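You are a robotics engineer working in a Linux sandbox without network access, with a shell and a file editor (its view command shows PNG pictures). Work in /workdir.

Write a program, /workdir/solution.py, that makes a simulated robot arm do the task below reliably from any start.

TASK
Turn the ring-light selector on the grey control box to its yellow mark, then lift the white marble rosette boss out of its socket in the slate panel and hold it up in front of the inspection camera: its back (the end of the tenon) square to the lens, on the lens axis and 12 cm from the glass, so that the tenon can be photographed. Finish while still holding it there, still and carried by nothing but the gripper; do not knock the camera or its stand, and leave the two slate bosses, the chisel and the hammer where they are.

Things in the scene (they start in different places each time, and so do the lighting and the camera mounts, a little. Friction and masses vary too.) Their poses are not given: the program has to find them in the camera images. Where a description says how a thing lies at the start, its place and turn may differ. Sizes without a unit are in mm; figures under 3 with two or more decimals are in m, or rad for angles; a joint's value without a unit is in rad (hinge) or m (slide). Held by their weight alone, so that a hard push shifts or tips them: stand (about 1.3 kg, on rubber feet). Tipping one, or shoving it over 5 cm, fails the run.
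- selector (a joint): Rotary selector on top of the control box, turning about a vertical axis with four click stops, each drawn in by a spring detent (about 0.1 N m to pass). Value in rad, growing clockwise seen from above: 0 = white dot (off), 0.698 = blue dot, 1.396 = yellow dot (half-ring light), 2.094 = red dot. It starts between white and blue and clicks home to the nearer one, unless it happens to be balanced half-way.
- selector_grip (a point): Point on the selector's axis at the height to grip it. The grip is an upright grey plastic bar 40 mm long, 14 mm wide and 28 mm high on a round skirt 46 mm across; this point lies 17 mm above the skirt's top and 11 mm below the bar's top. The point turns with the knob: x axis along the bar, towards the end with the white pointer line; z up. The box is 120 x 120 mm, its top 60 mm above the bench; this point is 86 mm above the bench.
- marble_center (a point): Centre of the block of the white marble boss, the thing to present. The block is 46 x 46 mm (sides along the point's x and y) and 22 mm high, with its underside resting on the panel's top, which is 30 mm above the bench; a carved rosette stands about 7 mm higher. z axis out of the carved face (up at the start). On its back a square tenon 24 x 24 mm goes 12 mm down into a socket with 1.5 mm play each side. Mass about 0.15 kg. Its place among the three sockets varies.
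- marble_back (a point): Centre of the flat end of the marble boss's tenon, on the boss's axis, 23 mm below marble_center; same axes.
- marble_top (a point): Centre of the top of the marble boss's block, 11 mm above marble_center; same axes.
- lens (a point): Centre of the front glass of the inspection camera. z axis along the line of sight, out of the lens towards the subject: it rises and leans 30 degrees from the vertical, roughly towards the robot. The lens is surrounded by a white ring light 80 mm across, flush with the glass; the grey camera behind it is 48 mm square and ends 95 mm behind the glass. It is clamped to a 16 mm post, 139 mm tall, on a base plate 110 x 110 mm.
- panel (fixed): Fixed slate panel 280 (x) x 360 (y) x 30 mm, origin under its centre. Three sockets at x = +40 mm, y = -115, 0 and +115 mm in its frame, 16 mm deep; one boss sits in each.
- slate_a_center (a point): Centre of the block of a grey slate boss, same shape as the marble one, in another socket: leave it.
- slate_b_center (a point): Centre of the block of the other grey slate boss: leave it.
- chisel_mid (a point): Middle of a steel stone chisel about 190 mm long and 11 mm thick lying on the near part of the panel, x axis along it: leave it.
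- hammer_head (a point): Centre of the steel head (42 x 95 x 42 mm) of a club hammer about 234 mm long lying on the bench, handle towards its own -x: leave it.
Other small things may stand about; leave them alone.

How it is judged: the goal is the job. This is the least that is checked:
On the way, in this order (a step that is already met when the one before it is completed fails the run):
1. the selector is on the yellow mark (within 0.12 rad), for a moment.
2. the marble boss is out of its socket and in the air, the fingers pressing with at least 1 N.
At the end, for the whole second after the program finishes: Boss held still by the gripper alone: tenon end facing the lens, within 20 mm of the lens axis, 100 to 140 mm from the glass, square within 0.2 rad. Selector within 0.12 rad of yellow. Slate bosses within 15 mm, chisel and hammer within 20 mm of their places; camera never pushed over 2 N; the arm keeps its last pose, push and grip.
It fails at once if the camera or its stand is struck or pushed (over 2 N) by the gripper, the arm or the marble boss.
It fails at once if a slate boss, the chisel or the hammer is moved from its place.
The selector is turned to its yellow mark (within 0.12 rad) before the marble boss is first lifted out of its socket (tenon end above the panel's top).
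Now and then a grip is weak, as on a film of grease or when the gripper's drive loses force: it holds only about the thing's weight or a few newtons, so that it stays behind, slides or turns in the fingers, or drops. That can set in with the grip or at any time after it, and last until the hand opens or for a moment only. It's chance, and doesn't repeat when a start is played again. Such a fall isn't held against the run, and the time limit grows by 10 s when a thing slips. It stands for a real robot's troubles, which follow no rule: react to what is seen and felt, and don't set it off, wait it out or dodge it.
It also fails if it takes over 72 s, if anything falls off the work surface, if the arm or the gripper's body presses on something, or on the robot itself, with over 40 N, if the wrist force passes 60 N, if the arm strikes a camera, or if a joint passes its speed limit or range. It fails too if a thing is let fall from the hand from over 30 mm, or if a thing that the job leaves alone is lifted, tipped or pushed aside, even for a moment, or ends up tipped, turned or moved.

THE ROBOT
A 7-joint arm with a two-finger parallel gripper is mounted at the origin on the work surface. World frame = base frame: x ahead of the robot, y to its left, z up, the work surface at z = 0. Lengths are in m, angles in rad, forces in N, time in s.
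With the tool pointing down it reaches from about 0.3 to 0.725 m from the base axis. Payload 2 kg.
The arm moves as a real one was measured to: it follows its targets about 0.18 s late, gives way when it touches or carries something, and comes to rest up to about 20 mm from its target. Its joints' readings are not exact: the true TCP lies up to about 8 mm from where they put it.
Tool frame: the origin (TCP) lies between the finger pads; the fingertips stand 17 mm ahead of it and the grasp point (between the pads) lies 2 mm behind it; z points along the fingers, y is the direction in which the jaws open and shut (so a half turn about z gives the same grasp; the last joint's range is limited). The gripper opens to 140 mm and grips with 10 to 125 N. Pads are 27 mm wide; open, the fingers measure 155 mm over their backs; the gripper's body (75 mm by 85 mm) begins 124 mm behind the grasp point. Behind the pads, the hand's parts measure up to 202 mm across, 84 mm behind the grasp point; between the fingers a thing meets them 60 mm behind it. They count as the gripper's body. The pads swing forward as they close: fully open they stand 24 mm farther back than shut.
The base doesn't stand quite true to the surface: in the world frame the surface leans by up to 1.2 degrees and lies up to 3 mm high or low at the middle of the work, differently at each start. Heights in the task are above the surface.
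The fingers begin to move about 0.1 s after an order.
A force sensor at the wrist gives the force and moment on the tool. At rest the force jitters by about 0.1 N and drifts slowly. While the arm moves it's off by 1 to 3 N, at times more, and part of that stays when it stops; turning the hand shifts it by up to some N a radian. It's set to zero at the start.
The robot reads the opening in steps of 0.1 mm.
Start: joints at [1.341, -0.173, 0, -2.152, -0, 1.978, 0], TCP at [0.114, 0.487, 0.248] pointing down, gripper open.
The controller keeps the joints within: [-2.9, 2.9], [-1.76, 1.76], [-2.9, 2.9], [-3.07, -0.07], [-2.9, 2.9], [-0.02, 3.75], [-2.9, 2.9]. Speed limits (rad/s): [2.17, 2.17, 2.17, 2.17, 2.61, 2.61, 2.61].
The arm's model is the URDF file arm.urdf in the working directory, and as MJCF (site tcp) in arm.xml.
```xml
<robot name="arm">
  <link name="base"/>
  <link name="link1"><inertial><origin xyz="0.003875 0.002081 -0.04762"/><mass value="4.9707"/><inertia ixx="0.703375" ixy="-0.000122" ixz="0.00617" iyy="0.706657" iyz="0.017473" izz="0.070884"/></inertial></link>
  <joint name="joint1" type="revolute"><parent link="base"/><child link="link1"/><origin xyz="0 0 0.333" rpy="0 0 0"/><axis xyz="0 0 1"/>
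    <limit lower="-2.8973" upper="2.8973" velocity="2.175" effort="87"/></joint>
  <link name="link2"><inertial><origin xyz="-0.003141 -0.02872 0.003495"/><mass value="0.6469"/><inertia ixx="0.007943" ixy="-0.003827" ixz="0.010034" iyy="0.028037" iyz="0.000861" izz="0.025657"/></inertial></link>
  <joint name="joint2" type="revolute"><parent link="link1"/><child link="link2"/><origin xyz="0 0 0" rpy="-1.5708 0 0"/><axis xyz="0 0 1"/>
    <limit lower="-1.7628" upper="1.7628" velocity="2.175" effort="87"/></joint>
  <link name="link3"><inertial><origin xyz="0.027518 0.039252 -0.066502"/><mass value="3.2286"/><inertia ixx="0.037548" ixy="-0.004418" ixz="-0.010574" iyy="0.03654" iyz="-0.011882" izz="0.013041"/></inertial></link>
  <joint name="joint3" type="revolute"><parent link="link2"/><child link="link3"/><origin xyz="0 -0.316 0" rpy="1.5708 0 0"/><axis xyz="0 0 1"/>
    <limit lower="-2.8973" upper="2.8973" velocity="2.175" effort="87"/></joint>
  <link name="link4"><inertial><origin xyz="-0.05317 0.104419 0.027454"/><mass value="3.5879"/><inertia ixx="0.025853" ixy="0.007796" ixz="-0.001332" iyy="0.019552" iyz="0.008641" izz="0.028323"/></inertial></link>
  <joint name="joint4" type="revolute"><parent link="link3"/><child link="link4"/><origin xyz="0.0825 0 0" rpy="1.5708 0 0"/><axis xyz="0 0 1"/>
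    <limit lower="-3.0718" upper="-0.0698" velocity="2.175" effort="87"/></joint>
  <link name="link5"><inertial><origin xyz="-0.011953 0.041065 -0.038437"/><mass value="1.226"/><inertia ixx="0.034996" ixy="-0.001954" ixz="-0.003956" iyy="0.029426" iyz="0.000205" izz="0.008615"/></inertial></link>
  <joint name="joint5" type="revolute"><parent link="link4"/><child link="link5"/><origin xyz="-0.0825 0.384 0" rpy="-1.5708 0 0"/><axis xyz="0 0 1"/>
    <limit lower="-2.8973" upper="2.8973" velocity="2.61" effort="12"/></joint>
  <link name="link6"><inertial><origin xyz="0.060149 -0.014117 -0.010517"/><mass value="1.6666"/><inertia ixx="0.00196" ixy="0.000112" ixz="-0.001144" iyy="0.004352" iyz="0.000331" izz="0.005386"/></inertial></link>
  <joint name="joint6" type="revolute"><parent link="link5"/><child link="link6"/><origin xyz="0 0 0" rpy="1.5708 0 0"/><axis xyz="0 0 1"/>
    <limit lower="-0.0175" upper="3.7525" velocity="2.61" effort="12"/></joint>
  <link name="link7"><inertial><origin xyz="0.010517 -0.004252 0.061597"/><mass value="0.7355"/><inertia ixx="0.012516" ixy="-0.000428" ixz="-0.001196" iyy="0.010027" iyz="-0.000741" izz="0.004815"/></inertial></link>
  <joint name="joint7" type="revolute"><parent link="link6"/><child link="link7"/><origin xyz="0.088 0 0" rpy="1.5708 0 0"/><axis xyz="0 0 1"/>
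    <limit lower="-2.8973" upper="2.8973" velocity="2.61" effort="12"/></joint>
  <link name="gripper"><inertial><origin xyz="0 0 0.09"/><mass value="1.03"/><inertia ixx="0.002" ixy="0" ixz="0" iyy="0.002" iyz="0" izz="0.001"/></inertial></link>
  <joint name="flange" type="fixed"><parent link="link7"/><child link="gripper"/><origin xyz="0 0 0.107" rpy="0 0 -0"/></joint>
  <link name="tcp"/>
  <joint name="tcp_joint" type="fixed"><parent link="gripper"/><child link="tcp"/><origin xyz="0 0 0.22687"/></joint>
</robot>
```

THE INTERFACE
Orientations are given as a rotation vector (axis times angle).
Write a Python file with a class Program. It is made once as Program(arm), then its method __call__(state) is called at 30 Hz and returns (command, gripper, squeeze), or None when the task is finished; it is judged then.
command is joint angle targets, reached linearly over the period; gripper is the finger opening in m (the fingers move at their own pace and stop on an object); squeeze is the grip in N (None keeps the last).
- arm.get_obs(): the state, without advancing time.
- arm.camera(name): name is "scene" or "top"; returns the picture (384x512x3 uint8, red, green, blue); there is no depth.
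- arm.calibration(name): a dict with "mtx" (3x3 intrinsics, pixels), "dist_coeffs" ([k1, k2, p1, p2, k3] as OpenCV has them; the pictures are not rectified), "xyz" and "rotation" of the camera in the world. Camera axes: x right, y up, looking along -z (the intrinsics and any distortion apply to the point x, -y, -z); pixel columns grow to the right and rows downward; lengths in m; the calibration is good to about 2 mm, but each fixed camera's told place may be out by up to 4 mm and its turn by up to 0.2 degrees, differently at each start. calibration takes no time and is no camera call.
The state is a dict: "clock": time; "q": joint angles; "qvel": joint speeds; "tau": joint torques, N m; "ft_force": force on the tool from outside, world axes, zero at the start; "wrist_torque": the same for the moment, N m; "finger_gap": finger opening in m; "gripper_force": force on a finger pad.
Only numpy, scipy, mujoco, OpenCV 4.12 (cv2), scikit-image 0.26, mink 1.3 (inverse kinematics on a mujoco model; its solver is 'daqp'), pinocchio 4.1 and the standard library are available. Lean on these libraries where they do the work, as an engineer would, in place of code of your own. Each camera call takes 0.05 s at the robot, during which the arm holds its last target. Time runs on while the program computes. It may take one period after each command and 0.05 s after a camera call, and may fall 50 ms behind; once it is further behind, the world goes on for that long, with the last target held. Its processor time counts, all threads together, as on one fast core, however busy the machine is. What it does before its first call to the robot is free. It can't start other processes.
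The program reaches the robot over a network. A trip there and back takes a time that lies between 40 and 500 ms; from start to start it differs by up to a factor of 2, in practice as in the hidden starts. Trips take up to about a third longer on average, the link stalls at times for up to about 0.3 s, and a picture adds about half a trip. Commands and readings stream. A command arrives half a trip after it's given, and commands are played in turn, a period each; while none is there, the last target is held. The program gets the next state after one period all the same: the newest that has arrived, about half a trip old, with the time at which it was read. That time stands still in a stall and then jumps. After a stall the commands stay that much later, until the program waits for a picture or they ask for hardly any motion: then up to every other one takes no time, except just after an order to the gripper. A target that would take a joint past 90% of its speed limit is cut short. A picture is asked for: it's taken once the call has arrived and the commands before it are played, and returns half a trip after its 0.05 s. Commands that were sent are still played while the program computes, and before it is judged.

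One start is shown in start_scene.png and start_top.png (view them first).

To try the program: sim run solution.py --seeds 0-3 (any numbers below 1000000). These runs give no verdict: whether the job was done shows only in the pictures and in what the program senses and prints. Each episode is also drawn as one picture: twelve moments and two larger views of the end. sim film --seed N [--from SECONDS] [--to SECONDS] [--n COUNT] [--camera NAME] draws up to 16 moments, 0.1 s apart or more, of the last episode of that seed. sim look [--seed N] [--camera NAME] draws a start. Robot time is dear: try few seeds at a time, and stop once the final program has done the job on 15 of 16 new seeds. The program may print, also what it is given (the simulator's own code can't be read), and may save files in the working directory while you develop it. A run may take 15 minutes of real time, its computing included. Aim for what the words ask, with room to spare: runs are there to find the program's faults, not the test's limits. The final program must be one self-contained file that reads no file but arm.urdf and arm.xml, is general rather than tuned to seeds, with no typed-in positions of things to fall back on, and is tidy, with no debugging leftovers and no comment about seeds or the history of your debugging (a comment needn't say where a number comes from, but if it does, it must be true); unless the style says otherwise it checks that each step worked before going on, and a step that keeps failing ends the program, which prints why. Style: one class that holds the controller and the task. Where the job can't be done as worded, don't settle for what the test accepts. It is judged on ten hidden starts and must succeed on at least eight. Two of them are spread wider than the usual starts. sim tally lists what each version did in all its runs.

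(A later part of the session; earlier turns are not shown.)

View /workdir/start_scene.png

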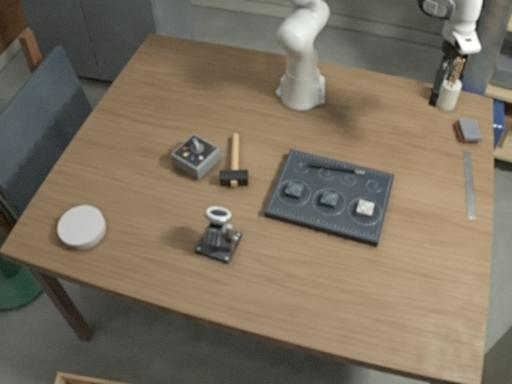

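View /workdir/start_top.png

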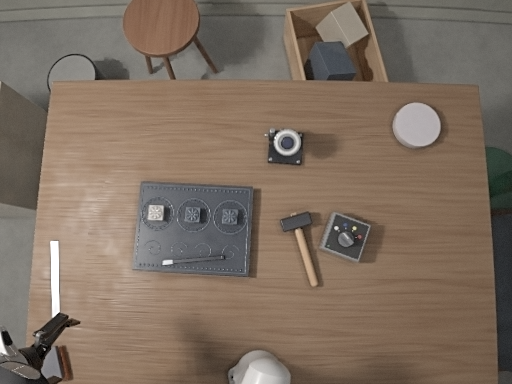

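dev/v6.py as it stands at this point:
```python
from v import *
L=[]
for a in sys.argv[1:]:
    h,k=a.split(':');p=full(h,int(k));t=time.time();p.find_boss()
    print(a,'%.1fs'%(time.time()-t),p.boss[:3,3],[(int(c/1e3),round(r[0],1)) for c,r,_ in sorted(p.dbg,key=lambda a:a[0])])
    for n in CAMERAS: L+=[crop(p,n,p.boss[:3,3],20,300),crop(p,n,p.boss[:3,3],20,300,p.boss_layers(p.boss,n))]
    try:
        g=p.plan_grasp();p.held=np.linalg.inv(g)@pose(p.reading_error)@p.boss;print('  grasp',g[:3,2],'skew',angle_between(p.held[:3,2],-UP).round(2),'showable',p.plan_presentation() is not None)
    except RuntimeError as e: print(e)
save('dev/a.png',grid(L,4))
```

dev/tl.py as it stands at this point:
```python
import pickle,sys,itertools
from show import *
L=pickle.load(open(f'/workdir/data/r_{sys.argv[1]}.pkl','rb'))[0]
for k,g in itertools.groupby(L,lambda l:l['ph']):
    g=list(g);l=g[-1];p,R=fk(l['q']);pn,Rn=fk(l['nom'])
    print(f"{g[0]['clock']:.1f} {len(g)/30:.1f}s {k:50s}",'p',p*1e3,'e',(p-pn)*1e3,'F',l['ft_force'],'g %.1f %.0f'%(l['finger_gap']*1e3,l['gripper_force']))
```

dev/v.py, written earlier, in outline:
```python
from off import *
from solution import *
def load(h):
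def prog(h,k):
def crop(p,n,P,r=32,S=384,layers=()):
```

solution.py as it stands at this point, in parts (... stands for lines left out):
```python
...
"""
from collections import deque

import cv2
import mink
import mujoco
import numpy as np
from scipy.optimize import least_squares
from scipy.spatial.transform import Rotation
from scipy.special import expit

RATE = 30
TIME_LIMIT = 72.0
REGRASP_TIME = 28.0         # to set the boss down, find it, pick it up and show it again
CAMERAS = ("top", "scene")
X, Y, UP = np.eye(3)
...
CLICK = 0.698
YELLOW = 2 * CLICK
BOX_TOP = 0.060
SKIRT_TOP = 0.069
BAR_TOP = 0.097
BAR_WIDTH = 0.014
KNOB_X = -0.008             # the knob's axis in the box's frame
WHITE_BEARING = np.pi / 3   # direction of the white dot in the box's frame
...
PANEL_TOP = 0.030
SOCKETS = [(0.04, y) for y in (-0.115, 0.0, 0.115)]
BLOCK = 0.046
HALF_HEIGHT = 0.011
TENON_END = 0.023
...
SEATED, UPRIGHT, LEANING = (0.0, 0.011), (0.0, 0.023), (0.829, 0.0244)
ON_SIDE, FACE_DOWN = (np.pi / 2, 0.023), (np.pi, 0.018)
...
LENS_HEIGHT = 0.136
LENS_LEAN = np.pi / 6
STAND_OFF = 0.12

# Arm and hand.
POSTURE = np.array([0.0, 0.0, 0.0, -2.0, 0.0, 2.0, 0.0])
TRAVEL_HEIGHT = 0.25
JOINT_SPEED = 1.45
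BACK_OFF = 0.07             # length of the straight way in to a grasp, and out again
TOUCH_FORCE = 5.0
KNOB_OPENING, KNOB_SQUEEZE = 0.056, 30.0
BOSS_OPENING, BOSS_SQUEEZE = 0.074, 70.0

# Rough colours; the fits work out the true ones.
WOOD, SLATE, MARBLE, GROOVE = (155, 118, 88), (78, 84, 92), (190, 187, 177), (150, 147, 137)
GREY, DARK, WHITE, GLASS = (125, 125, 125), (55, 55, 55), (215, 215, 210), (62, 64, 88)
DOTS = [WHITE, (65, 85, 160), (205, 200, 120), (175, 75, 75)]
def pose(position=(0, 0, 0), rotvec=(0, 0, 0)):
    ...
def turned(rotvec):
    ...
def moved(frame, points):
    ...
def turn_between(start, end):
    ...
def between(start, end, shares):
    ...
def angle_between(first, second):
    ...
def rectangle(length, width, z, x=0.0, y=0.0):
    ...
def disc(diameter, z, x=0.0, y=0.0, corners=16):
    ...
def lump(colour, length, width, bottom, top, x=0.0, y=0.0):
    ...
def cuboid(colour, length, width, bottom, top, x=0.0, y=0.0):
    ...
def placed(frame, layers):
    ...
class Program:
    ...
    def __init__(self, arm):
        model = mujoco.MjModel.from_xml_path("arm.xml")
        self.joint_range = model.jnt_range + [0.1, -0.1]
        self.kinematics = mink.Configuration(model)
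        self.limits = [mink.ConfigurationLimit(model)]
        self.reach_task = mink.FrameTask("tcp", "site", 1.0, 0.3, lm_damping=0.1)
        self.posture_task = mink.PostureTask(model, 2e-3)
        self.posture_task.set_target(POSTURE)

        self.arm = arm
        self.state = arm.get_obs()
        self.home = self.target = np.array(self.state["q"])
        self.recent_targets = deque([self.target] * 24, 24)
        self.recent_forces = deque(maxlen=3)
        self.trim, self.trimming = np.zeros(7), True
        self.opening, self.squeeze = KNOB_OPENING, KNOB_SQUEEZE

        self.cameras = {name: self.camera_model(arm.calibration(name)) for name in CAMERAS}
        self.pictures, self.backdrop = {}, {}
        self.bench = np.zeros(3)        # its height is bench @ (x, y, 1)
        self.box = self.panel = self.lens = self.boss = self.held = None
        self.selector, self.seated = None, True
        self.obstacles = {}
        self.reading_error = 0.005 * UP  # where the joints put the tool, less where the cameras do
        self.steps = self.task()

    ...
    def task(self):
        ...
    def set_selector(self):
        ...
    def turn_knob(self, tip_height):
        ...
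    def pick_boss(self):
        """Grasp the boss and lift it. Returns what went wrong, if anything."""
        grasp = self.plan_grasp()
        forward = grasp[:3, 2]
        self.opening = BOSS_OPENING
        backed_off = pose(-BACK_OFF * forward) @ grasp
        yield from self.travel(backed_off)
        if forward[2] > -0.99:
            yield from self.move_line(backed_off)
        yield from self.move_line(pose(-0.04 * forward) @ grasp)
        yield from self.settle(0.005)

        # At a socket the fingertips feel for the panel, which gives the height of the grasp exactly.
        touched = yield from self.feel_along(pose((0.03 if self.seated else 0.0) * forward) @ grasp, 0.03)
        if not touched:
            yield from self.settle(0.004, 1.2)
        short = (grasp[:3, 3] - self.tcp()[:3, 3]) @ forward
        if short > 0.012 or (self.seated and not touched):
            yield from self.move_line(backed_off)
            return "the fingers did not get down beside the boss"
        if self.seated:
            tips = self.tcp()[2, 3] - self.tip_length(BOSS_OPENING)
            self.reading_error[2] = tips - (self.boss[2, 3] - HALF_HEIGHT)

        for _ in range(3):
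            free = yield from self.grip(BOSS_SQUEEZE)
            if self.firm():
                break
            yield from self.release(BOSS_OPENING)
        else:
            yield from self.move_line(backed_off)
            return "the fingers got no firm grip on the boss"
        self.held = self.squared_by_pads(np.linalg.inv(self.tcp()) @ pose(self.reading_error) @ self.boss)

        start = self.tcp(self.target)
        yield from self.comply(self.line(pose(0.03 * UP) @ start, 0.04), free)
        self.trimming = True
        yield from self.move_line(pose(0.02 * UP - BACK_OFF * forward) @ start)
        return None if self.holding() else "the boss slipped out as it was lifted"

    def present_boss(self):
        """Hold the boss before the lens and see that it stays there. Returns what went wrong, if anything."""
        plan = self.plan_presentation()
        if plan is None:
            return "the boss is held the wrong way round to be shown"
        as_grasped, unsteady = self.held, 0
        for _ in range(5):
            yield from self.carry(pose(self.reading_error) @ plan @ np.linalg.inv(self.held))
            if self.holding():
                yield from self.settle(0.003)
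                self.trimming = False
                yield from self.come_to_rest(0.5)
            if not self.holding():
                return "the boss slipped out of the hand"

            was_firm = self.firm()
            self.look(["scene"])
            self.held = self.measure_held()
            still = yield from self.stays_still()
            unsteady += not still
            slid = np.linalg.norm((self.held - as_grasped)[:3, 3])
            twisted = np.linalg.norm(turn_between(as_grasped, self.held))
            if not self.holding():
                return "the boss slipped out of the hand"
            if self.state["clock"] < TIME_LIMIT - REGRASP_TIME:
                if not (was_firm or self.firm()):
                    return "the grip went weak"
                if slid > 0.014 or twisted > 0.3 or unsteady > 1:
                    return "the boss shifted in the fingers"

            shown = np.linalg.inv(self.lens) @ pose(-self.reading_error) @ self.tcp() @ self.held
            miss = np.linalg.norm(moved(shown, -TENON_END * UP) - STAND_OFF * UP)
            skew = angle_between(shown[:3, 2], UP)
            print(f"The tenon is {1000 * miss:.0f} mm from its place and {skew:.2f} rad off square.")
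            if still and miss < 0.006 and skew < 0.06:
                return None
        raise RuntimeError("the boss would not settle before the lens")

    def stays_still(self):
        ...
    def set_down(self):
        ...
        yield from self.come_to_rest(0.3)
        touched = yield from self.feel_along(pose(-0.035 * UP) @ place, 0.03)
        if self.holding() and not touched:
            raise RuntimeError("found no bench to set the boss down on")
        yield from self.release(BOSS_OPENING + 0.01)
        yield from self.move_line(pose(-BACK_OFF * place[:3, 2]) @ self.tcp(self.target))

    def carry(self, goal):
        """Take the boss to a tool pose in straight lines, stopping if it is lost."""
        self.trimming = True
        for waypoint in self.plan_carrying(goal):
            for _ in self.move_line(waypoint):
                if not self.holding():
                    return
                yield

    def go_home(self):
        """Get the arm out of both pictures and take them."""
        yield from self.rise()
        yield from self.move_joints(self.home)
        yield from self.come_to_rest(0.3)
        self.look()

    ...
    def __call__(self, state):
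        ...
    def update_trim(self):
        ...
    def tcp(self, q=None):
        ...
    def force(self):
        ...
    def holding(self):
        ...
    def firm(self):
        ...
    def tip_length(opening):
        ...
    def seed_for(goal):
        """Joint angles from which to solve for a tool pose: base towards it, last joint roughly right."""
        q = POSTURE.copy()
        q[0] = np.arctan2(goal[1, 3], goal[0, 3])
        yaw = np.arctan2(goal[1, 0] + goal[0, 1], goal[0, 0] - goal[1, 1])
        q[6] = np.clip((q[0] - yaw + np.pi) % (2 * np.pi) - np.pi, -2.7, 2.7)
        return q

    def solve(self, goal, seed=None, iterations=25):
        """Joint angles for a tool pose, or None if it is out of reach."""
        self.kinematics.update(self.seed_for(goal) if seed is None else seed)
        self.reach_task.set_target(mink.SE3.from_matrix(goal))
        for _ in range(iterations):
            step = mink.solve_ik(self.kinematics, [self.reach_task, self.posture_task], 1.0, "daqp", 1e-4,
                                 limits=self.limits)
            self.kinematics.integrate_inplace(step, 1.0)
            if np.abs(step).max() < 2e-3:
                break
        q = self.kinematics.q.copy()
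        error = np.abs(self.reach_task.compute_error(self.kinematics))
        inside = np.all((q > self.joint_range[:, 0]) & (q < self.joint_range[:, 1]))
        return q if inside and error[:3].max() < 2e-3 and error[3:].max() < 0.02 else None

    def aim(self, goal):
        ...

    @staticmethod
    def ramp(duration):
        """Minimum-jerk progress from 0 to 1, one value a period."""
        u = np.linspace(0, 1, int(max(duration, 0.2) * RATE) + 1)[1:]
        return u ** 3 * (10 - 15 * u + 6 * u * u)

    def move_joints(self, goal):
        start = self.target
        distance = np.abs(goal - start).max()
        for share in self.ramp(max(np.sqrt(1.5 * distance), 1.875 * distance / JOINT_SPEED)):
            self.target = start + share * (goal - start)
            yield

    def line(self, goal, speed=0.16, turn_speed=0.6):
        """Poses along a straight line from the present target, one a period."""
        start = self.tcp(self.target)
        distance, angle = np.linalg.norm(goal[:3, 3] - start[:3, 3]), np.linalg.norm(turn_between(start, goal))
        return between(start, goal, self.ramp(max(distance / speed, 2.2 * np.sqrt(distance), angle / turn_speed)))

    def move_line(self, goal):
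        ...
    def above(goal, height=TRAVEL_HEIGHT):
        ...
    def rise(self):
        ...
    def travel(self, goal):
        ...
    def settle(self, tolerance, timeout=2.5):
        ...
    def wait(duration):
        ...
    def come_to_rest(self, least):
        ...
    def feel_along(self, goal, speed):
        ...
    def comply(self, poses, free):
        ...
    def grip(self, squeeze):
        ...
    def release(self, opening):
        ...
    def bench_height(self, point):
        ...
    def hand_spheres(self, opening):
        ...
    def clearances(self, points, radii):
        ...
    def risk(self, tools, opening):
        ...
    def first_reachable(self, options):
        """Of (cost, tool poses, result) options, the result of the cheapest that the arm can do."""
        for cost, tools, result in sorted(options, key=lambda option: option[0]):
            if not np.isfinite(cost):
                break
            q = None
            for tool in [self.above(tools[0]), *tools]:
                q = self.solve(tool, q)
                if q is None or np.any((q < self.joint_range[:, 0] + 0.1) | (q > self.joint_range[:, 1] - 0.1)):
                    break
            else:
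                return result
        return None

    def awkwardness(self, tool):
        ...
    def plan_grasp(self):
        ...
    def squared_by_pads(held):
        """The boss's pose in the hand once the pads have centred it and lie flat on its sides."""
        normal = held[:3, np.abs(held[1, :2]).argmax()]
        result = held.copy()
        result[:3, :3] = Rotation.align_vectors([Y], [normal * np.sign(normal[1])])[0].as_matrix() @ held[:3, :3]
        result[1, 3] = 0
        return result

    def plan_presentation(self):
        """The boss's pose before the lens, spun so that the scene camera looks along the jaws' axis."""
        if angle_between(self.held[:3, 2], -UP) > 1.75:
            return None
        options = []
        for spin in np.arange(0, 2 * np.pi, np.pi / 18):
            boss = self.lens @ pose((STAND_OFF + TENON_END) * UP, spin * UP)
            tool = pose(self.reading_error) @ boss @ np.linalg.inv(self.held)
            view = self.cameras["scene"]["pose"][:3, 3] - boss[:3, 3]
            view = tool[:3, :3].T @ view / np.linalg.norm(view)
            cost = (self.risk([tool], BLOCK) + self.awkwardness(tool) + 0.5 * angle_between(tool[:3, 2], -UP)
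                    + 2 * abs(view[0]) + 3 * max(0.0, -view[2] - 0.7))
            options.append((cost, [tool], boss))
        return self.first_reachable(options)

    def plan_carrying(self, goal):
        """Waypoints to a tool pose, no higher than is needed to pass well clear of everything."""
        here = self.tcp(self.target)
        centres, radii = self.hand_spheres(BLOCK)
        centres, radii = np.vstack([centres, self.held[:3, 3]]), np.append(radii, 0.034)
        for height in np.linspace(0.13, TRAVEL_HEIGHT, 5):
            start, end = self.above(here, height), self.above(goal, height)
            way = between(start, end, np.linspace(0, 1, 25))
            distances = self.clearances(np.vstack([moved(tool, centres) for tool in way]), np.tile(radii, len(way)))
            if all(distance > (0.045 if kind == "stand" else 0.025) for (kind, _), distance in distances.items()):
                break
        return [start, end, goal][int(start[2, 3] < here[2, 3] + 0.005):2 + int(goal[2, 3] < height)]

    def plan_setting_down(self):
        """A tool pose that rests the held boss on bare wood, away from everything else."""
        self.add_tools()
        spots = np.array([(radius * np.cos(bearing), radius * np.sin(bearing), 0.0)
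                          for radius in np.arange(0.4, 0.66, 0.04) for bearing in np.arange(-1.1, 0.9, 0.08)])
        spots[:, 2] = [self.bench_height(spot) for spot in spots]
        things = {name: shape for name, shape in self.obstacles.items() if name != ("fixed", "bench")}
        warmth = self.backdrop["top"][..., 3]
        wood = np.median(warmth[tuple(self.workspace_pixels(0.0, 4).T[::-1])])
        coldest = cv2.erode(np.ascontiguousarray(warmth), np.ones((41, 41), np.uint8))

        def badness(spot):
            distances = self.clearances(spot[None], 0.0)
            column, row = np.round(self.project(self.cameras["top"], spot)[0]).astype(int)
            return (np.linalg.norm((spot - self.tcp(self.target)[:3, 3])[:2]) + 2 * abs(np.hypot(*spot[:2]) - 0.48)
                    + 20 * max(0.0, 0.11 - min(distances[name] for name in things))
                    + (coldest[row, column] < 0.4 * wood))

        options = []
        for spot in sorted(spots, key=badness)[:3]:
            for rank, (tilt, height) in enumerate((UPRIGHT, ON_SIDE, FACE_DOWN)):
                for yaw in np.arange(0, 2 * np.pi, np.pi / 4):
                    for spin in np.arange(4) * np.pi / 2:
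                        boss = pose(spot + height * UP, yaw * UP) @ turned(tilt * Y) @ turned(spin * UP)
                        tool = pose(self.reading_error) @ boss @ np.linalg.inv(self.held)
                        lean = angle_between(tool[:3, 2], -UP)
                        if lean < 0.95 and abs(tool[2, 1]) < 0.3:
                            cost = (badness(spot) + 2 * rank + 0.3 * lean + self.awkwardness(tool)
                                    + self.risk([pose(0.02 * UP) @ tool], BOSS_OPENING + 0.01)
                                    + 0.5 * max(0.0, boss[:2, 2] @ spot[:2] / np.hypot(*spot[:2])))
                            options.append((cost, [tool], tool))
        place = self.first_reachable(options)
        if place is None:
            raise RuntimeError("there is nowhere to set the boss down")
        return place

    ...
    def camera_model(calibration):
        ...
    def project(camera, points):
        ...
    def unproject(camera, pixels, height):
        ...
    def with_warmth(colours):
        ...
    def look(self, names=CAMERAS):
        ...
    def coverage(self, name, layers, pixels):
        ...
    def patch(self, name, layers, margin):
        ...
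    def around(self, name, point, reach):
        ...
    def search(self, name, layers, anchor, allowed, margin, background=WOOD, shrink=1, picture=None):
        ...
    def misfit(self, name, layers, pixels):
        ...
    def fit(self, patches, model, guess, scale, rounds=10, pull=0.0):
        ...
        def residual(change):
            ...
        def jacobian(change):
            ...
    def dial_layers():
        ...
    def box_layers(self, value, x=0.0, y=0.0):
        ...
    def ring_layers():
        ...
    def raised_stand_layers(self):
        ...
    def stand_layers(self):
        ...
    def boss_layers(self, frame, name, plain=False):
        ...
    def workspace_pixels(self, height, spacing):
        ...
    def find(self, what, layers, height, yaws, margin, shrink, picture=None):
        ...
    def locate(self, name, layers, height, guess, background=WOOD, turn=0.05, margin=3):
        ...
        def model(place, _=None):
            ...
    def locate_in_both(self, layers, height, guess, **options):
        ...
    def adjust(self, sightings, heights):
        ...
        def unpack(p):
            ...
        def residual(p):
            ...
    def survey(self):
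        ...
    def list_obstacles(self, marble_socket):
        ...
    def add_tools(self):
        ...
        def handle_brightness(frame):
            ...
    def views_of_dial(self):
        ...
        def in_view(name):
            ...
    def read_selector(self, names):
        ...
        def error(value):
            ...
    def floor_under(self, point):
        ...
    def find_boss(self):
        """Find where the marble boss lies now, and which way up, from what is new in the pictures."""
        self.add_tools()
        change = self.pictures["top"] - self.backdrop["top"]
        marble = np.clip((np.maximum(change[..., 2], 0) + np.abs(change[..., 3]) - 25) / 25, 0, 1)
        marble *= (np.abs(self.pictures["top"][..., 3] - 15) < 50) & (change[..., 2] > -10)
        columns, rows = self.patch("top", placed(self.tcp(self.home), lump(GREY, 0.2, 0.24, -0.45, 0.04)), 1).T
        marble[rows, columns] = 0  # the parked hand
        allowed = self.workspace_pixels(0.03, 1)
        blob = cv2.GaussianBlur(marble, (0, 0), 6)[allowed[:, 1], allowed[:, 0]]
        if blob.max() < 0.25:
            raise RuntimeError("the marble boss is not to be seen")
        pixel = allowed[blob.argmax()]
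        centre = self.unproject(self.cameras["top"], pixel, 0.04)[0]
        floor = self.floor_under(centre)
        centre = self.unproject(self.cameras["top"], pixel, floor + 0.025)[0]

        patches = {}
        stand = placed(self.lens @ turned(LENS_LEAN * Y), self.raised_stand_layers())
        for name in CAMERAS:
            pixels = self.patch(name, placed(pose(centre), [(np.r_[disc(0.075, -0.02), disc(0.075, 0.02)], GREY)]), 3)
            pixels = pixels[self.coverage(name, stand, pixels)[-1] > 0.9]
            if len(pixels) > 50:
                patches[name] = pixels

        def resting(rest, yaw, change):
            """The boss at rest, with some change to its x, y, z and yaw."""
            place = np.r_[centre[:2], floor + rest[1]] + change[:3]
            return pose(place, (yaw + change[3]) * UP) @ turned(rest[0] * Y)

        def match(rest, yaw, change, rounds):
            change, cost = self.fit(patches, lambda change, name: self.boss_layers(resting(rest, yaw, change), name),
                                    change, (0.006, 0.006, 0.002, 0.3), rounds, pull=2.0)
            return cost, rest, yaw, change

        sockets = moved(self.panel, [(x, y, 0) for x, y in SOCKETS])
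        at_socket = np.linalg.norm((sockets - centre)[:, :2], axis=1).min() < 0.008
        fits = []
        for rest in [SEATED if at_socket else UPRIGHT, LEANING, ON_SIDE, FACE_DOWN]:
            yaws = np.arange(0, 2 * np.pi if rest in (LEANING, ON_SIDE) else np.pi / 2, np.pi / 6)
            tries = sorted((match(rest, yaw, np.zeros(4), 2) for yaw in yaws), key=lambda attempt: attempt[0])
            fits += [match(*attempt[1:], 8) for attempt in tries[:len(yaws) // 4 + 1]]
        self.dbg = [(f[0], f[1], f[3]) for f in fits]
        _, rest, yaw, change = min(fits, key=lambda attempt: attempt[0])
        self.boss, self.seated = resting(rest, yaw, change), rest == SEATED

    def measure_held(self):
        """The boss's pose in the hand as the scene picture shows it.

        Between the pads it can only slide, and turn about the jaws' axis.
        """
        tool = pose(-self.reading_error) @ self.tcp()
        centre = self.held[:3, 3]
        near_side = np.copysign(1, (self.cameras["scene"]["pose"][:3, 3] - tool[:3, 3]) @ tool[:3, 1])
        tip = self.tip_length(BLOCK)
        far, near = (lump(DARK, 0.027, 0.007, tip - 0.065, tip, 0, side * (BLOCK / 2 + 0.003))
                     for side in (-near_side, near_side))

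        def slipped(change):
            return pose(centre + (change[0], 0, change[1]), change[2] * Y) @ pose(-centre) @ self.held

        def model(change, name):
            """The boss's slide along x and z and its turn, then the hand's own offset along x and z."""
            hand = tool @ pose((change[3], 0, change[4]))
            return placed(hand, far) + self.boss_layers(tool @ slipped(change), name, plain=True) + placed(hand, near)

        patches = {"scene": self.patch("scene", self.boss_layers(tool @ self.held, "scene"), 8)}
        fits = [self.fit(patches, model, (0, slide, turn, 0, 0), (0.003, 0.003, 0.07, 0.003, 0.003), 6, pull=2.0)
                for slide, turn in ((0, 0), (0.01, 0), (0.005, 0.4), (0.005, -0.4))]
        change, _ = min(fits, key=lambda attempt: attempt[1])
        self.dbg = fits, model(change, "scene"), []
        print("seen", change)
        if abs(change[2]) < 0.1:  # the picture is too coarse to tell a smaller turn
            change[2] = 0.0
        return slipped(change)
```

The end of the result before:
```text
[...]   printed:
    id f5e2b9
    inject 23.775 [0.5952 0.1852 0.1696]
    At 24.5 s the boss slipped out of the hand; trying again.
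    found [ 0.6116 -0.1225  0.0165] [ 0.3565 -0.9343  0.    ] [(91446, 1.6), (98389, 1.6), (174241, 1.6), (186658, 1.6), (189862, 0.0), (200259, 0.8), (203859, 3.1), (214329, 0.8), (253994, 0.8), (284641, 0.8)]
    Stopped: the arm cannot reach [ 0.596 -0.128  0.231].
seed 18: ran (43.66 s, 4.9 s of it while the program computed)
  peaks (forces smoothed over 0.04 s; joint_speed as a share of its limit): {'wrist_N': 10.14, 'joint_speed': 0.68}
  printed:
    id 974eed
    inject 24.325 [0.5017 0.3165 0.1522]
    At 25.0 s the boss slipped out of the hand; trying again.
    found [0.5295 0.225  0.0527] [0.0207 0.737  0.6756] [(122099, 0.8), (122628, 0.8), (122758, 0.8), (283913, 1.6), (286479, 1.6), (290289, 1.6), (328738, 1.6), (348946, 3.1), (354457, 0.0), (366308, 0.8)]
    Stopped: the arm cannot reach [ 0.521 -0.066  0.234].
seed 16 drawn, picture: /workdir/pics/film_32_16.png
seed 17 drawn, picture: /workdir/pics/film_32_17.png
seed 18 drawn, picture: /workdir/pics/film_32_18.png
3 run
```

```bash
cd /workdir/dev; export OMP_NUM_THREADS=1 OPENBLAS_NUM_THREADS=1; python v6.py cafcd0:2 cafcd0:3 f5e2b9:2 974eed:2; python tl.py cafcd0 | tail -n +24; python - <<'E'
import pickle,numpy as np
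np.set_printoptions(precision=2,suppress=True)
for h in('f5e2b9','974eed'):
    L=pickle.load(open(f'/workdir/data/r_{h}.pkl','rb'))[0]
    for l in L[-100::12]+L[-1:]:print(h,l['ph'],l['nom'])
E
```

View /workdir/dev/a.png

View /workdir/pics/film_32_16.png

```text
cafcd0:2 2.7s [ 0.6697 -0.1379  0.0214] [(115, 1.6), (116, 1.6), (196, 1.6), (196, 1.6), (312, 0.0), (319, 0.8), (332, 0.8), (338, 3.1), (344, 0.8), (359, 0.8)]
  grasp [ 0.2368 -0.2071 -0.9492] skew 1.89 showable False
cafcd0:3 2.6s [ 0.3562 -0.3174  0.0243] [(103, 1.6), (104, 1.6), (136, 1.6), (136, 1.6), (161, 0.8), (161, 0.8), (167, 0.0), (196, 3.1), (268, 0.8), (275, 0.8)]
  grasp [ 0.5405  0.4716 -0.6967] skew 0.77 showable True
f5e2b9:2 2.8s [ 0.6116 -0.1225  0.0165] [(91, 1.6), (98, 1.6), (174, 1.6), (186, 1.6), (189, 0.0), (200, 0.8), (203, 3.1), (214, 0.8), (253, 0.8), (284, 0.8)]
  grasp [ 0.0568 -0.1489 -0.9872] skew 1.73 showable True
974eed:2 2.8s [0.5295 0.225  0.0527] [(122, 0.8), (122, 0.8), (122, 0.8), (283, 1.6), (286, 1.6), (290, 1.6), (328, 1.6), (348, 3.1), (354, 0.0), (366, 0.8)]
  grasp [ 0.  0. -1.] skew 0.83 showable True
22.8 2.1s present_boss/carry                                 p [ 625.6 -196.0  255.7] e [  4.8  26.6 -17.4] F [-2.1  2.2 -0.3] g 24.3 0
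24.9 2.0s go_home/move_joints                                p [ 127.9  493.4  233.5] e [ 14.1   7.2 -11.0] F [-2.3  0.2  0.5] g 0.0 0
26.9 0.3s go_home/come_to_rest/wait                          p [ 103.7  491.1  234.5] e [-10.0   4.9 -10.1] F [-0.3 -0.2  0.0] g 0.0 0
27.2 0.7s go_home/come_to_rest                               p [ 120.1  485.8  243.0] e [ 6.4 -0.4 -1.5] F [-0.0 -0.4  0.2] g 0.0 0
27.9 1.8s pick_boss/travel/move_joints                       p [642.9 -75.3 246.4] e [-9.2 47.2 -3.6] F [-0.9  0.3 -0.5] g 74.1 0
33.1 1.3s pick_boss/move_line                                p [ 656.1 -113.0   92.3] e [-3.1 15.7 19.6] F [-1.9  2.6  0.0] g 74.1 0
34.4 0.4s pick_boss/settle                                   p [ 659.2 -127.3   74.6] e [ 0.0  1.4  1.9] F [-1.8  2.7 -1.1] g 74.1 0
34.8 1.8s pick_boss/feel_along                               p [ 661.2 -133.7   40.6] e [-7.5  3.3  5.9] F [-1.9  2.8 -0.3] g 74.1 0
36.6 1.2s pick_boss/settle                                   p [ 668.9 -136.5   37.4] e [ 0.2  0.4  2.7] F [-1.8  2.5 -0.0] g 74.1 0
37.7 0.4s pick_boss/grip                                     p [ 669.0 -137.3   33.6] e [ 0.3 -0.3 -1.2] F [-1.8  2.0 -0.8] g 71.7 0
38.2 0.7s pick_boss/grip/comply                              p [ 670.8 -137.5   34.4] e [ 2.1 -0.5 -0.3] F [-1.8  2.5 -0.4] g 43.7 72
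38.9 0.7s pick_boss/comply                                   p [ 671.5 -138.0   35.4] e [  2.7  -1.0 -29.4] F [-2.0  2.3 -2.2] g 43.7 72
39.6 0.5s pick_boss/move_line                                p [ 677.6 -137.7   57.3] e [ 25.5 -15.3 -63.9] F [-1.6  2.1 -2.0] g 43.7 72
40.1 4.0s set_down/carry                                     p [ 367.9 -307.7  169.2] e [  1.2   2.0  97.8] F [-0.4  3.2 -1.1] g 43.7 72
44.1 0.3s set_down/come_to_rest/wait                         p [ 364.4 -297.7   94.7] e [-2.4 12.0 23.3] F [-0.9  3.1 -3.8] g 43.7 72
44.5 0.4s set_down/come_to_rest                              p [ 361.4 -297.2   69.2] e [-5.3 12.4 -2.2] F [-0.2  3.5 -2.5] g 43.7 72
44.9 1.8s set_down/feel_along                                p [ 366.6 -312.7   35.6] e [-0.1 -3.1 17.2] F [ 0.7  3.2 -1.6] g 43.7 72
46.7 0.3s set_down/feel_along/move_line                      p [ 368.3 -314.7   35.0] e [ 1.6 -5.1 -0.0] F [-0.8  5.0  6.5] g 43.7 73
47.0 0.4s set_down/feel_along/come_to_rest/wait              p [ 368.7 -315.2   35.6] e [ 2.0 -5.6  0.5] F [ 0.5  3.3 -1.8] g 43.7 72
47.4 0.4s set_down/release                                   p [ 369.5 -316.6   36.6] e [ 2.7 -7.0  1.5] F [ 0.3  3.1 -0.8] g 76.4 0
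47.7 0.6s set_down/move_line                                 p [ 376.3 -315.6   50.0] e [ -6.0 -21.6 -51.5] F [-0.0  2.5 -2.3] g 84.0 0
48.3 0.9s go_home/rise/move_line                             p [ 384.7 -300.4  199.7] e [  2.3  -6.4 -50.3] F [ 0.9  3.5  0.3] g 84.0 0
49.2 2.6s go_home/move_joints                                p [ 131.1  481.0  236.3] e [17.4 -5.2 -8.3] F [-2.4 -0.5 -0.2] g 84.0 0
51.8 0.3s go_home/come_to_rest/wait                          p [ 116.7  485.3  236.4] e [ 2.9 -0.9 -8.1] F [-0.1 -0.2 -0.0] g 84.0 0
52.1 0.2s go_home/come_to_rest                               p [ 116.7  485.5  236.5] e [ 3.0 -0.7 -8.1] F [-0.4  0.0 -0.0] g 84.0 0
52.3 2.9s pick_boss/travel/move_joints                       p [ 319.7 -342.3  244.3] e [ 3.7 10.1 -5.7] F [-1.8  0.9 -0.3] g 74.1 0
57.1 1.4s pick_boss/move_line                                p [ 317.4 -345.7   78.8] e [-14.8  -7.5  14.4] F [-0.5  1.1 -0.9] g 74.1 0
58.5 0.4s pick_boss/settle                                   p [ 334.9 -337.2   67.1] e [ 2.7  1.1  2.7] F [ 0.1  1.5 -1.5] g 74.1 0
58.8 1.8s pick_boss/feel_along                               p [ 349.6 -321.8   46.3] e [-4.3 -2.4  9.8] F [-0.1  1.3 -0.8] g 74.1 0
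60.6 1.1s pick_boss/settle                                   p [ 351.1 -319.0   38.3] e [-2.7  0.4  1.7] F [-0.5  1.2 -1.1] g 74.1 0
61.6 0.3s pick_boss/grip                                     p [ 352.5 -318.0   36.5] e [-1.3  1.4 -0.1] F [-0.4  0.8 -0.6] g 74.1 0
61.9 0.7s pick_boss/grip/comply                              p [ 353.7 -318.6   36.8] e [-0.1  0.8  0.2] F [-1.5  0.9  1.2] g 43.2 71
62.6 0.7s pick_boss/comply                                   p [ 356.7 -322.8   42.9] e [  2.8  -3.4 -23.7] F [-0.5  0.5 -3.2] g 43.2 71
63.4 0.5s pick_boss/move_line                                p [ 346.4 -331.7   59.0] e [ 30.4  20.8 -46.4] F [ 0.3  1.7 -3.2] g 43.2 71
63.9 3.1s present_boss/carry                                 p [ 614.0 -209.9  260.0] e [ -8.7  13.5 -12.2] F [-0.5  3.5 -1.1] g 43.2 71
67.0 1.0s present_boss/settle                                p [ 623.0 -221.1  271.2] e [ 0.3  2.4 -1.0] F [-2.4  2.5 -1.4] g 43.2 71
68.0 0.5s present_boss/come_to_rest/wait                     p [ 622.6 -222.7  272.1] e [-0.0  0.7 -0.2] F [-2.0  2.7 -1.0] g 43.2 71
68.5 0.2s present_boss/stays_still/wait                      p [ 622.8 -222.9  272.1] e [ 0.1  0.6 -0.1] F [-2.1  3.1 -1.0] g 43.2 71
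f5e2b9 pick_boss/comply [ 0.16  0.36 -0.31 -2.04 -0.05  2.46  1.11]
f5e2b9 pick_boss/move_line [ 0.15  0.34 -0.3  -2.03 -0.06  2.43  1.12]
f5e2b9 pick_boss/move_line [ 0.12  0.24 -0.25 -2.01 -0.11  2.32  1.15]
f5e2b9 present_boss/carry [ 0.07  0.16 -0.2  -1.94 -0.13  2.16  1.15]
f5e2b9 present_boss/carry [ 0.04  0.13 -0.16 -1.89 -0.14  2.09  1.15]
f5e2b9 present_boss/carry [ 0.02  0.15 -0.15 -1.86 -0.14  2.05  1.16]
f5e2b9 present_boss/carry [ 0.02  0.22 -0.16 -1.73 -0.11  1.92  1.21]
f5e2b9 present_boss/carry [ 0.03  0.4  -0.2  -1.45 -0.05  1.66  1.29]
f5e2b9 present_boss/carry [-0.03  0.72 -0.24 -0.94  0.06  1.25  1.4 ]
f5e2b9  [-0.05  0.78 -0.24 -0.84  0.07  1.19  1.42]
974eed pick_boss/comply [ 0.1   0.22  0.31 -2.09 -0.09  2.3  -1.08]
974eed pick_boss/move_line [ 0.11  0.14  0.3  -2.04 -0.05  2.17 -1.11]
974eed present_boss/carry [ 0.13  0.13  0.28 -2.03 -0.05  2.16 -1.11]
974eed present_boss/carry [ 0.13  0.14  0.27 -2.   -0.05  2.11 -1.18]
974eed present_boss/carry [ 0.11  0.18  0.26 -1.93 -0.07  1.99 -1.34]
974eed present_boss/carry [ 0.08  0.24  0.26 -1.81 -0.14  1.82 -1.6 ]
974eed present_boss/carry [ 0.05  0.3   0.27 -1.69 -0.28  1.63 -1.94]
974eed present_boss/carry [ 0.04  0.31  0.28 -1.68 -0.46  1.53 -2.33]
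974eed present_boss/carry [ 0.03  0.23  0.26 -1.83 -0.65  1.58 -2.73]
974eed  [ 0.03  0.21  0.26 -1.86 -0.68  1.6  -2.79]
```

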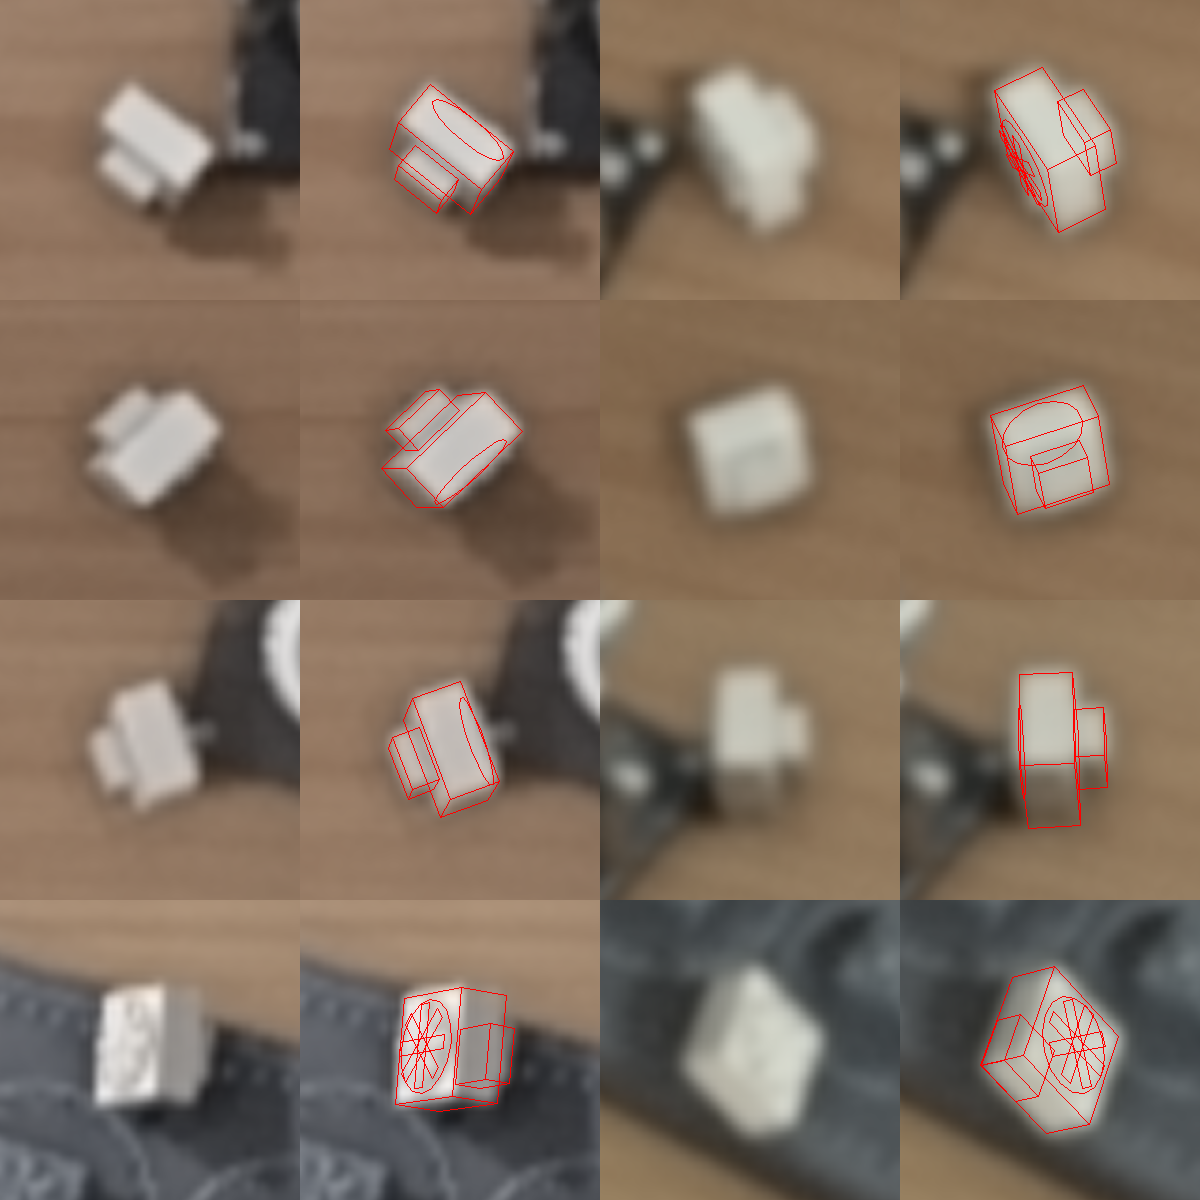

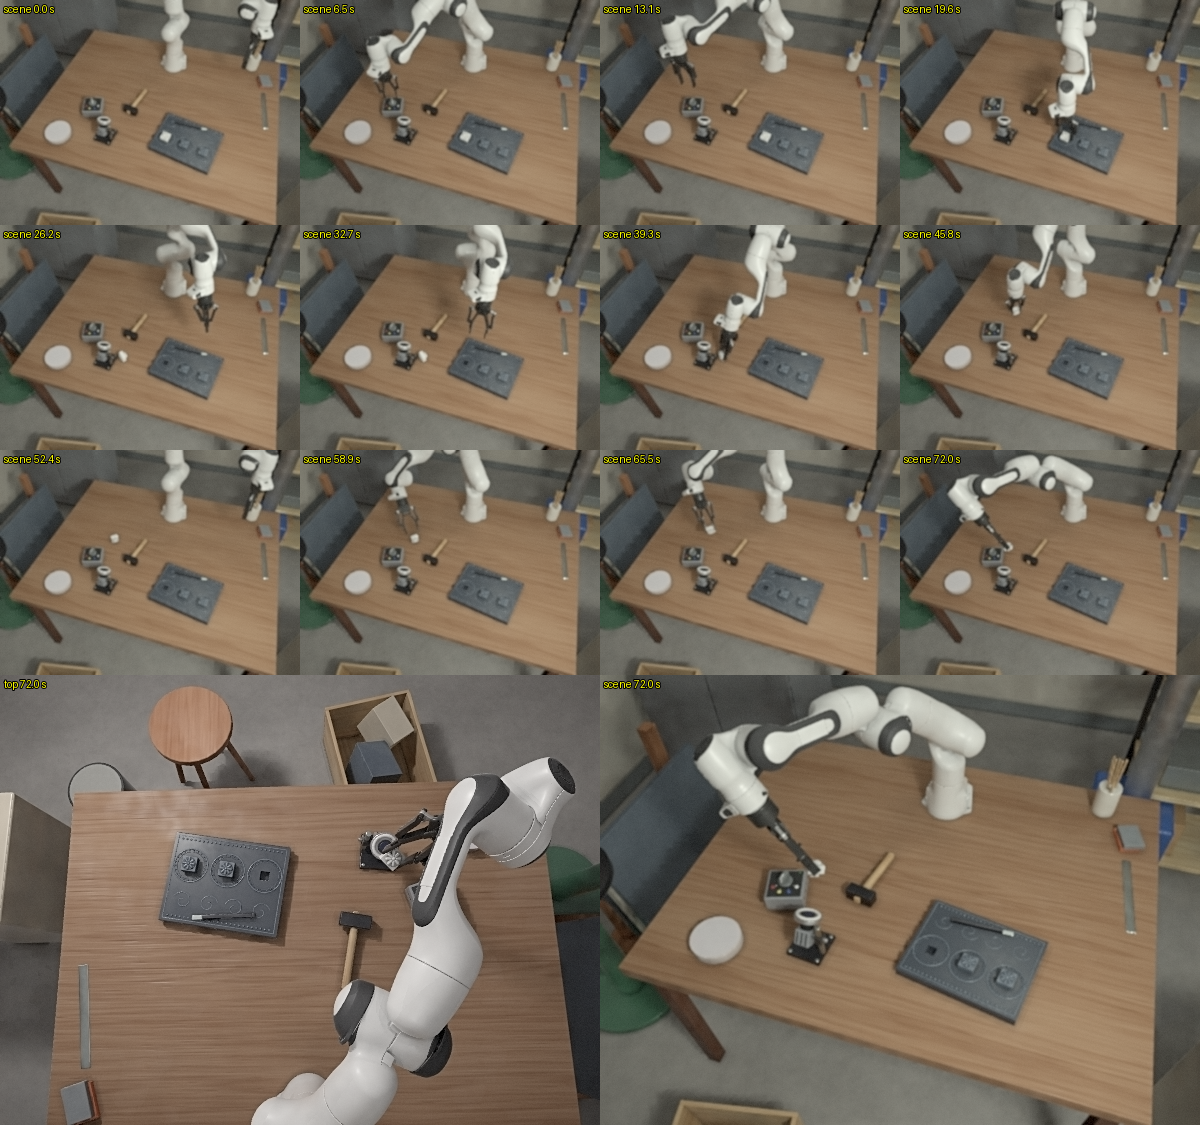

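```bash
cd /workdir; python - <<'E'
s=open('solution.py').read()
def rep(a,b,n=1):
    global s
    assert s.count(a)>=1,a
    s=s.replace(a,b)
a=s.index('    def carry(self');b=s.index('    def go_home(')
s=s[:a]+'''    def carry(self, goal):
        """Take the boss gently to a tool pose, stopping if it is lost."""
        self.trimming = True
        for path in self.plan_carrying(goal):
            length = sum(np.linalg.norm((self.tcp(a) - self.tcp(b))[:3, 3]) for a, b in zip(path, path[1:]))
            for _ in self.follow(path, max(length / CARRY_SPEED, 2.2 * np.sqrt(length))):
                if not self.holding():
                    return
                yield

'''+s[b:]
a=s.index('    def move_joints(self');b=s.index('    def line(self')
s=s[:a]+'''    def follow(self, path, least):
        """Move through evenly spaced joint angles, taking at least some time."""
        travel = np.abs(np.diff(path, axis=0)).max() * (len(path) - 1)
        curve = CubicSpline(np.linspace(0, 1, len(path)), path)
        for share in self.ramp(max(least, 1.875 * travel / JOINT_SPEED)):
            self.target = curve(share)
            yield

    def move_joints(self, goal):
        yield from self.follow([self.target, goal], np.sqrt(1.5 * np.abs(goal - self.target).max()))

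'''+s[b:]
rep("from scipy.optimize","from scipy.interpolate import CubicSpline\nfrom scipy.optimize")
rep("JOINT_SPEED = 1.45","JOINT_SPEED = 1.45\nCARRY_SPEED = 0.13")
a=s.index('    def plan_carrying(self');b=s.index('    def plan_setting_down(')
s=s[:a]+'''    def route(self, start, goal):
        """Joint angles on the way to a tool pose: a straight line if the joints allow it, else a swing."""
        path = [start]
        for tool in between(self.tcp(start), goal, np.linspace(0, 1, 13)[1:]):
            path.append(self.solve(tool, path[-1], margin=0.15))
            if path[-1] is None:
                end = self.solve(goal)
                if end is None:
                    raise RuntimeError(f"the arm cannot reach {np.round(goal[:3, 3], 3)}")
                return np.linspace(start, end, 13)
        return np.array(path)

    def plan_carrying(self, goal):
        """Joint paths up, across and down to a tool pose, no higher than is needed to clear everything well."""
        here = self.tcp(self.target)
        centres, radii = self.hand_spheres(BLOCK)
        centres, radii = np.vstack([centres, self.held[:3, 3]]), np.append(radii, 0.034)
        for height in np.linspace(0.13, TRAVEL_HEIGHT, 5):
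            up = [self.route(self.target, self.above(here, height))] if here[2, 3] < height - 0.01 else []
            across = self.route(up[0][-1] if up else self.target, self.above(goal, height))
            points = np.vstack([moved(self.tcp(q), centres) for q in across])
            distances = self.clearances(points, np.tile(radii, len(across)))
            if all(distance > (0.045 if kind == "stand" else 0.025) for (kind, _), distance in distances.items()):
                break
        return up + [across] + ([self.route(across[-1], goal)] if goal[2, 3] < height else [])

'''+s[b:]
rep("self.joint_range = model.jnt_range + [0.1, -0.1]","self.joint_range = model.jnt_range.copy()")
rep("iterations=25):\n        \"\"\"Joint angles for a tool pose, or None if it is out of reach.\"\"\"","iterations=25, margin=0.07):\n        \"\"\"Joint angles for a tool pose, a margin inside their limits, or None if there are none.\"\"\"")
rep("(q > self.joint_range[:, 0]) & (q < self.joint_range[:, 1])","(q > self.joint_range[:, 0] + margin) & (q < self.joint_range[:, 1] - margin)")
rep('''                q = self.solve(tool, q)
                if q is None or np.any((q < self.joint_range[:, 0] + 0.1) | (q > self.joint_range[:, 1] - 0.1)):''','''                q = self.solve(tool, q, margin=0.25)
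                if q is None:''')
rep('''            if self.firm():
                break
            yield from self.release(BOSS_OPENING)
        else:
''','''            if self.firm() or not self.holding():
                break
            yield from self.release(BOSS_OPENING)
        if not self.firm():
            yield from self.release(BOSS_OPENING)
''')
rep("slid > 0.014 or twisted > 0.3","slid > 0.018 or twisted > 0.35")
rep('''        near_side = np.copysign(1, (self.cameras["scene"]["pose"][:3, 3] - tool[:3, 3]) @ tool[:3, 1])
''','''        view = self.scene_view(tool)
        near_side = np.copysign(1, view[1])
''')
rep('''        if abs(change[2]) < 0.1:''','''        change[:2] -= view[::2] * (view[::2] @ change[:2])  # a slide along the line of sight does not show
        if abs(change[2]) < 0.1:''')
rep('''            view = self.cameras["scene"]["pose"][:3, 3] - boss[:3, 3]
            view = tool[:3, :3].T @ view / np.linalg.norm(view)
''','''            view = self.scene_view(tool)
''')
rep('''    def plan_presentation(self):''','''    def scene_view(self, tool):
        """The direction to the scene camera, in the tool's frame."""
        view = moved(np.linalg.inv(tool), self.cameras["scene"]["pose"][:3, 3])
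        return view / np.linalg.norm(view)

    def plan_presentation(self):''')
rep('''            yaws = np.arange(0, 2 * np.pi if rest in (LEANING, ON_SIDE) else np.pi / 2, np.pi / 6)
            tries = sorted((match(rest, yaw, np.zeros(4), 2) for yaw in yaws), key=lambda attempt: attempt[0])
            fits += [match(*attempt[1:], 8) for attempt in tries[:len(yaws) // 4 + 1]]
''','''            sectors = 4 if rest in (LEANING, ON_SIDE) else 1
            for yaws in np.arange(4 * sectors).reshape(sectors, 4) * np.pi / 8:
                fits.append(match(rest, min(yaws, key=lambda yaw: error(rest, yaw)), np.zeros(4), 4))
        fits = [match(*attempt[1:], 8) for attempt in sorted(fits, key=lambda attempt: attempt[0])[:3]]
''')
rep('''        def match(rest, yaw, change, rounds):''','''        def error(rest, yaw):
            frame = resting(rest, yaw, np.zeros(4))
            return sum(np.abs(self.misfit(name, self.boss_layers(frame, name), pixels)).sum()
                       for name, pixels in patches.items())

        def match(rest, yaw, change, rounds):''')
open('solution.py','w').write(s)
E
cd dev; export OMP_NUM_THREADS=1 OPENBLAS_NUM_THREADS=1; python v6.py cafcd0:2 cafcd0:3 f5e2b9:2 974eed:2 31d475:2 23ab74:2
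cat > plantest.py <<'E'
# planning only: random resting poses along the carry path, followed through grasp, set-down and presentation
from v import *
rng=np.random.default_rng(int(sys.argv[1]));from collections import Counter;C=Counter();T=[]
for d in D[::2]:
  p=S.Program(Arm(d));p.survey();p.add_tools();b0=p.boss.copy();p.seated=False
  n=0
  while n<25:
    c=b0[:3,3]+rng.random()*(moved(p.lens,(0,0,.14))-b0[:3,3])+rng.normal(0,.05,3);rest=[UPRIGHT,LEANING,ON_SIDE,FACE_DOWN][rng.integers(4)]
    c[2]=p.floor_under(c)+rest[1]
    if min(p.clearances(c[None],.021).values())<0: continue
    n+=1;p.boss=pose(c,rng.random()*6.3*UP)@turned(rest[0]*Y);out='toomany'
    try:
      for k in range(3):
        g=p.plan_grasp();p.target=p.solve(p.above(pose(-BACK_OFF*g[:3,2])@g))
        def line(goal):
            for st in p.line(goal):p.aim(st)
        line(pose(-BACK_OFF*g[:3,2])@g);line(g);line(pose(.02*UP-BACK_OFF*g[:3,2])@g)
        p.held=np.linalg.inv(g)@pose(p.reading_error)@p.boss;b=p.plan_presentation()
        goal=pose(p.reading_error)@b@np.linalg.inv(p.held) if b is not None else pose(.035*UP)@(pl:=p.plan_setting_down())
        cs,rs=p.hand_spheres(BLOCK);worst=1
        for path in p.plan_carrying(goal):
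            for _ in p.follow(path,1):
                dist=p.clearances(moved(p.tcp(p.target),cs),rs);worst=min(worst,*[v for kk,v in dist.items() if kk[0]=='stand'])
        if worst<.01:C['near stand']+=1
        if b is not None: out=f'ok{k+1}';break
        line(pose(-.015*UP)@pl);line(pose(-BACK_OFF*pl[:3,2])@pl);line(p.above(p.tcp(p.target)));p.boss=pose(-p.reading_error)@pl@p.held
    except RuntimeError as e: out=str(e)[:22]+str(k)
    C[round(rest[0],1),out]+=1
for k in sorted(C,key=str):print(k,C[k])
E
time python plantest.py 0
```

```text
cafcd0:2 1.9s [ 0.6698 -0.1379  0.0214] [(115, 1.6), (117, 1.6), (196, 1.6)]
  grasp [ 0.2366 -0.2073 -0.9492] skew 1.89 showable False
cafcd0:3 1.9s [ 0.3562 -0.3173  0.0243] [(103, 1.6), (136, 1.6), (161, 0.8)]
  grasp [ 0.5407  0.4714 -0.6967] skew 0.77 showable True
f5e2b9:2 1.8s [ 0.6115 -0.1224  0.0164] [(91, 1.6), (171, 1.6), (191, 0.0)]
  grasp [ 0.0572 -0.1487 -0.9872] skew 1.73 showable True
974eed:2 1.9s [0.5295 0.225  0.0527] [(122, 0.8), (122, 0.8), (275, 1.6)]
  grasp [ 0.  0. -1.] skew 0.83 showable True
31d475:2 1.9s [ 0.8975 -0.0272  0.0295] [(171, 0.8), (224, 0.8), (248, 1.6)]
the hand cannot get at the boss without touching something else
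23ab74:2 1.9s [ 0.8081 -0.0096  0.0188] [(114, 0.0), (123, 3.1), (137, 0.8)]
  grasp [ 0.1356  0.0837 -0.9872] skew 0.16 showable True
(0.0, 'ok1') 55
(0.0, 'the hand cannot get at0') 2
(0.8, 'ok1') 29
(0.8, 'ok2') 5
(0.8, 'the hand cannot get at0') 7
(1.6, 'ok1') 36
(1.6, 'ok2') 8
(1.6, 'the hand cannot get at0') 8
near stand 1

real	0m36.608s
user	0m36.464s
sys	0m0.112s
```

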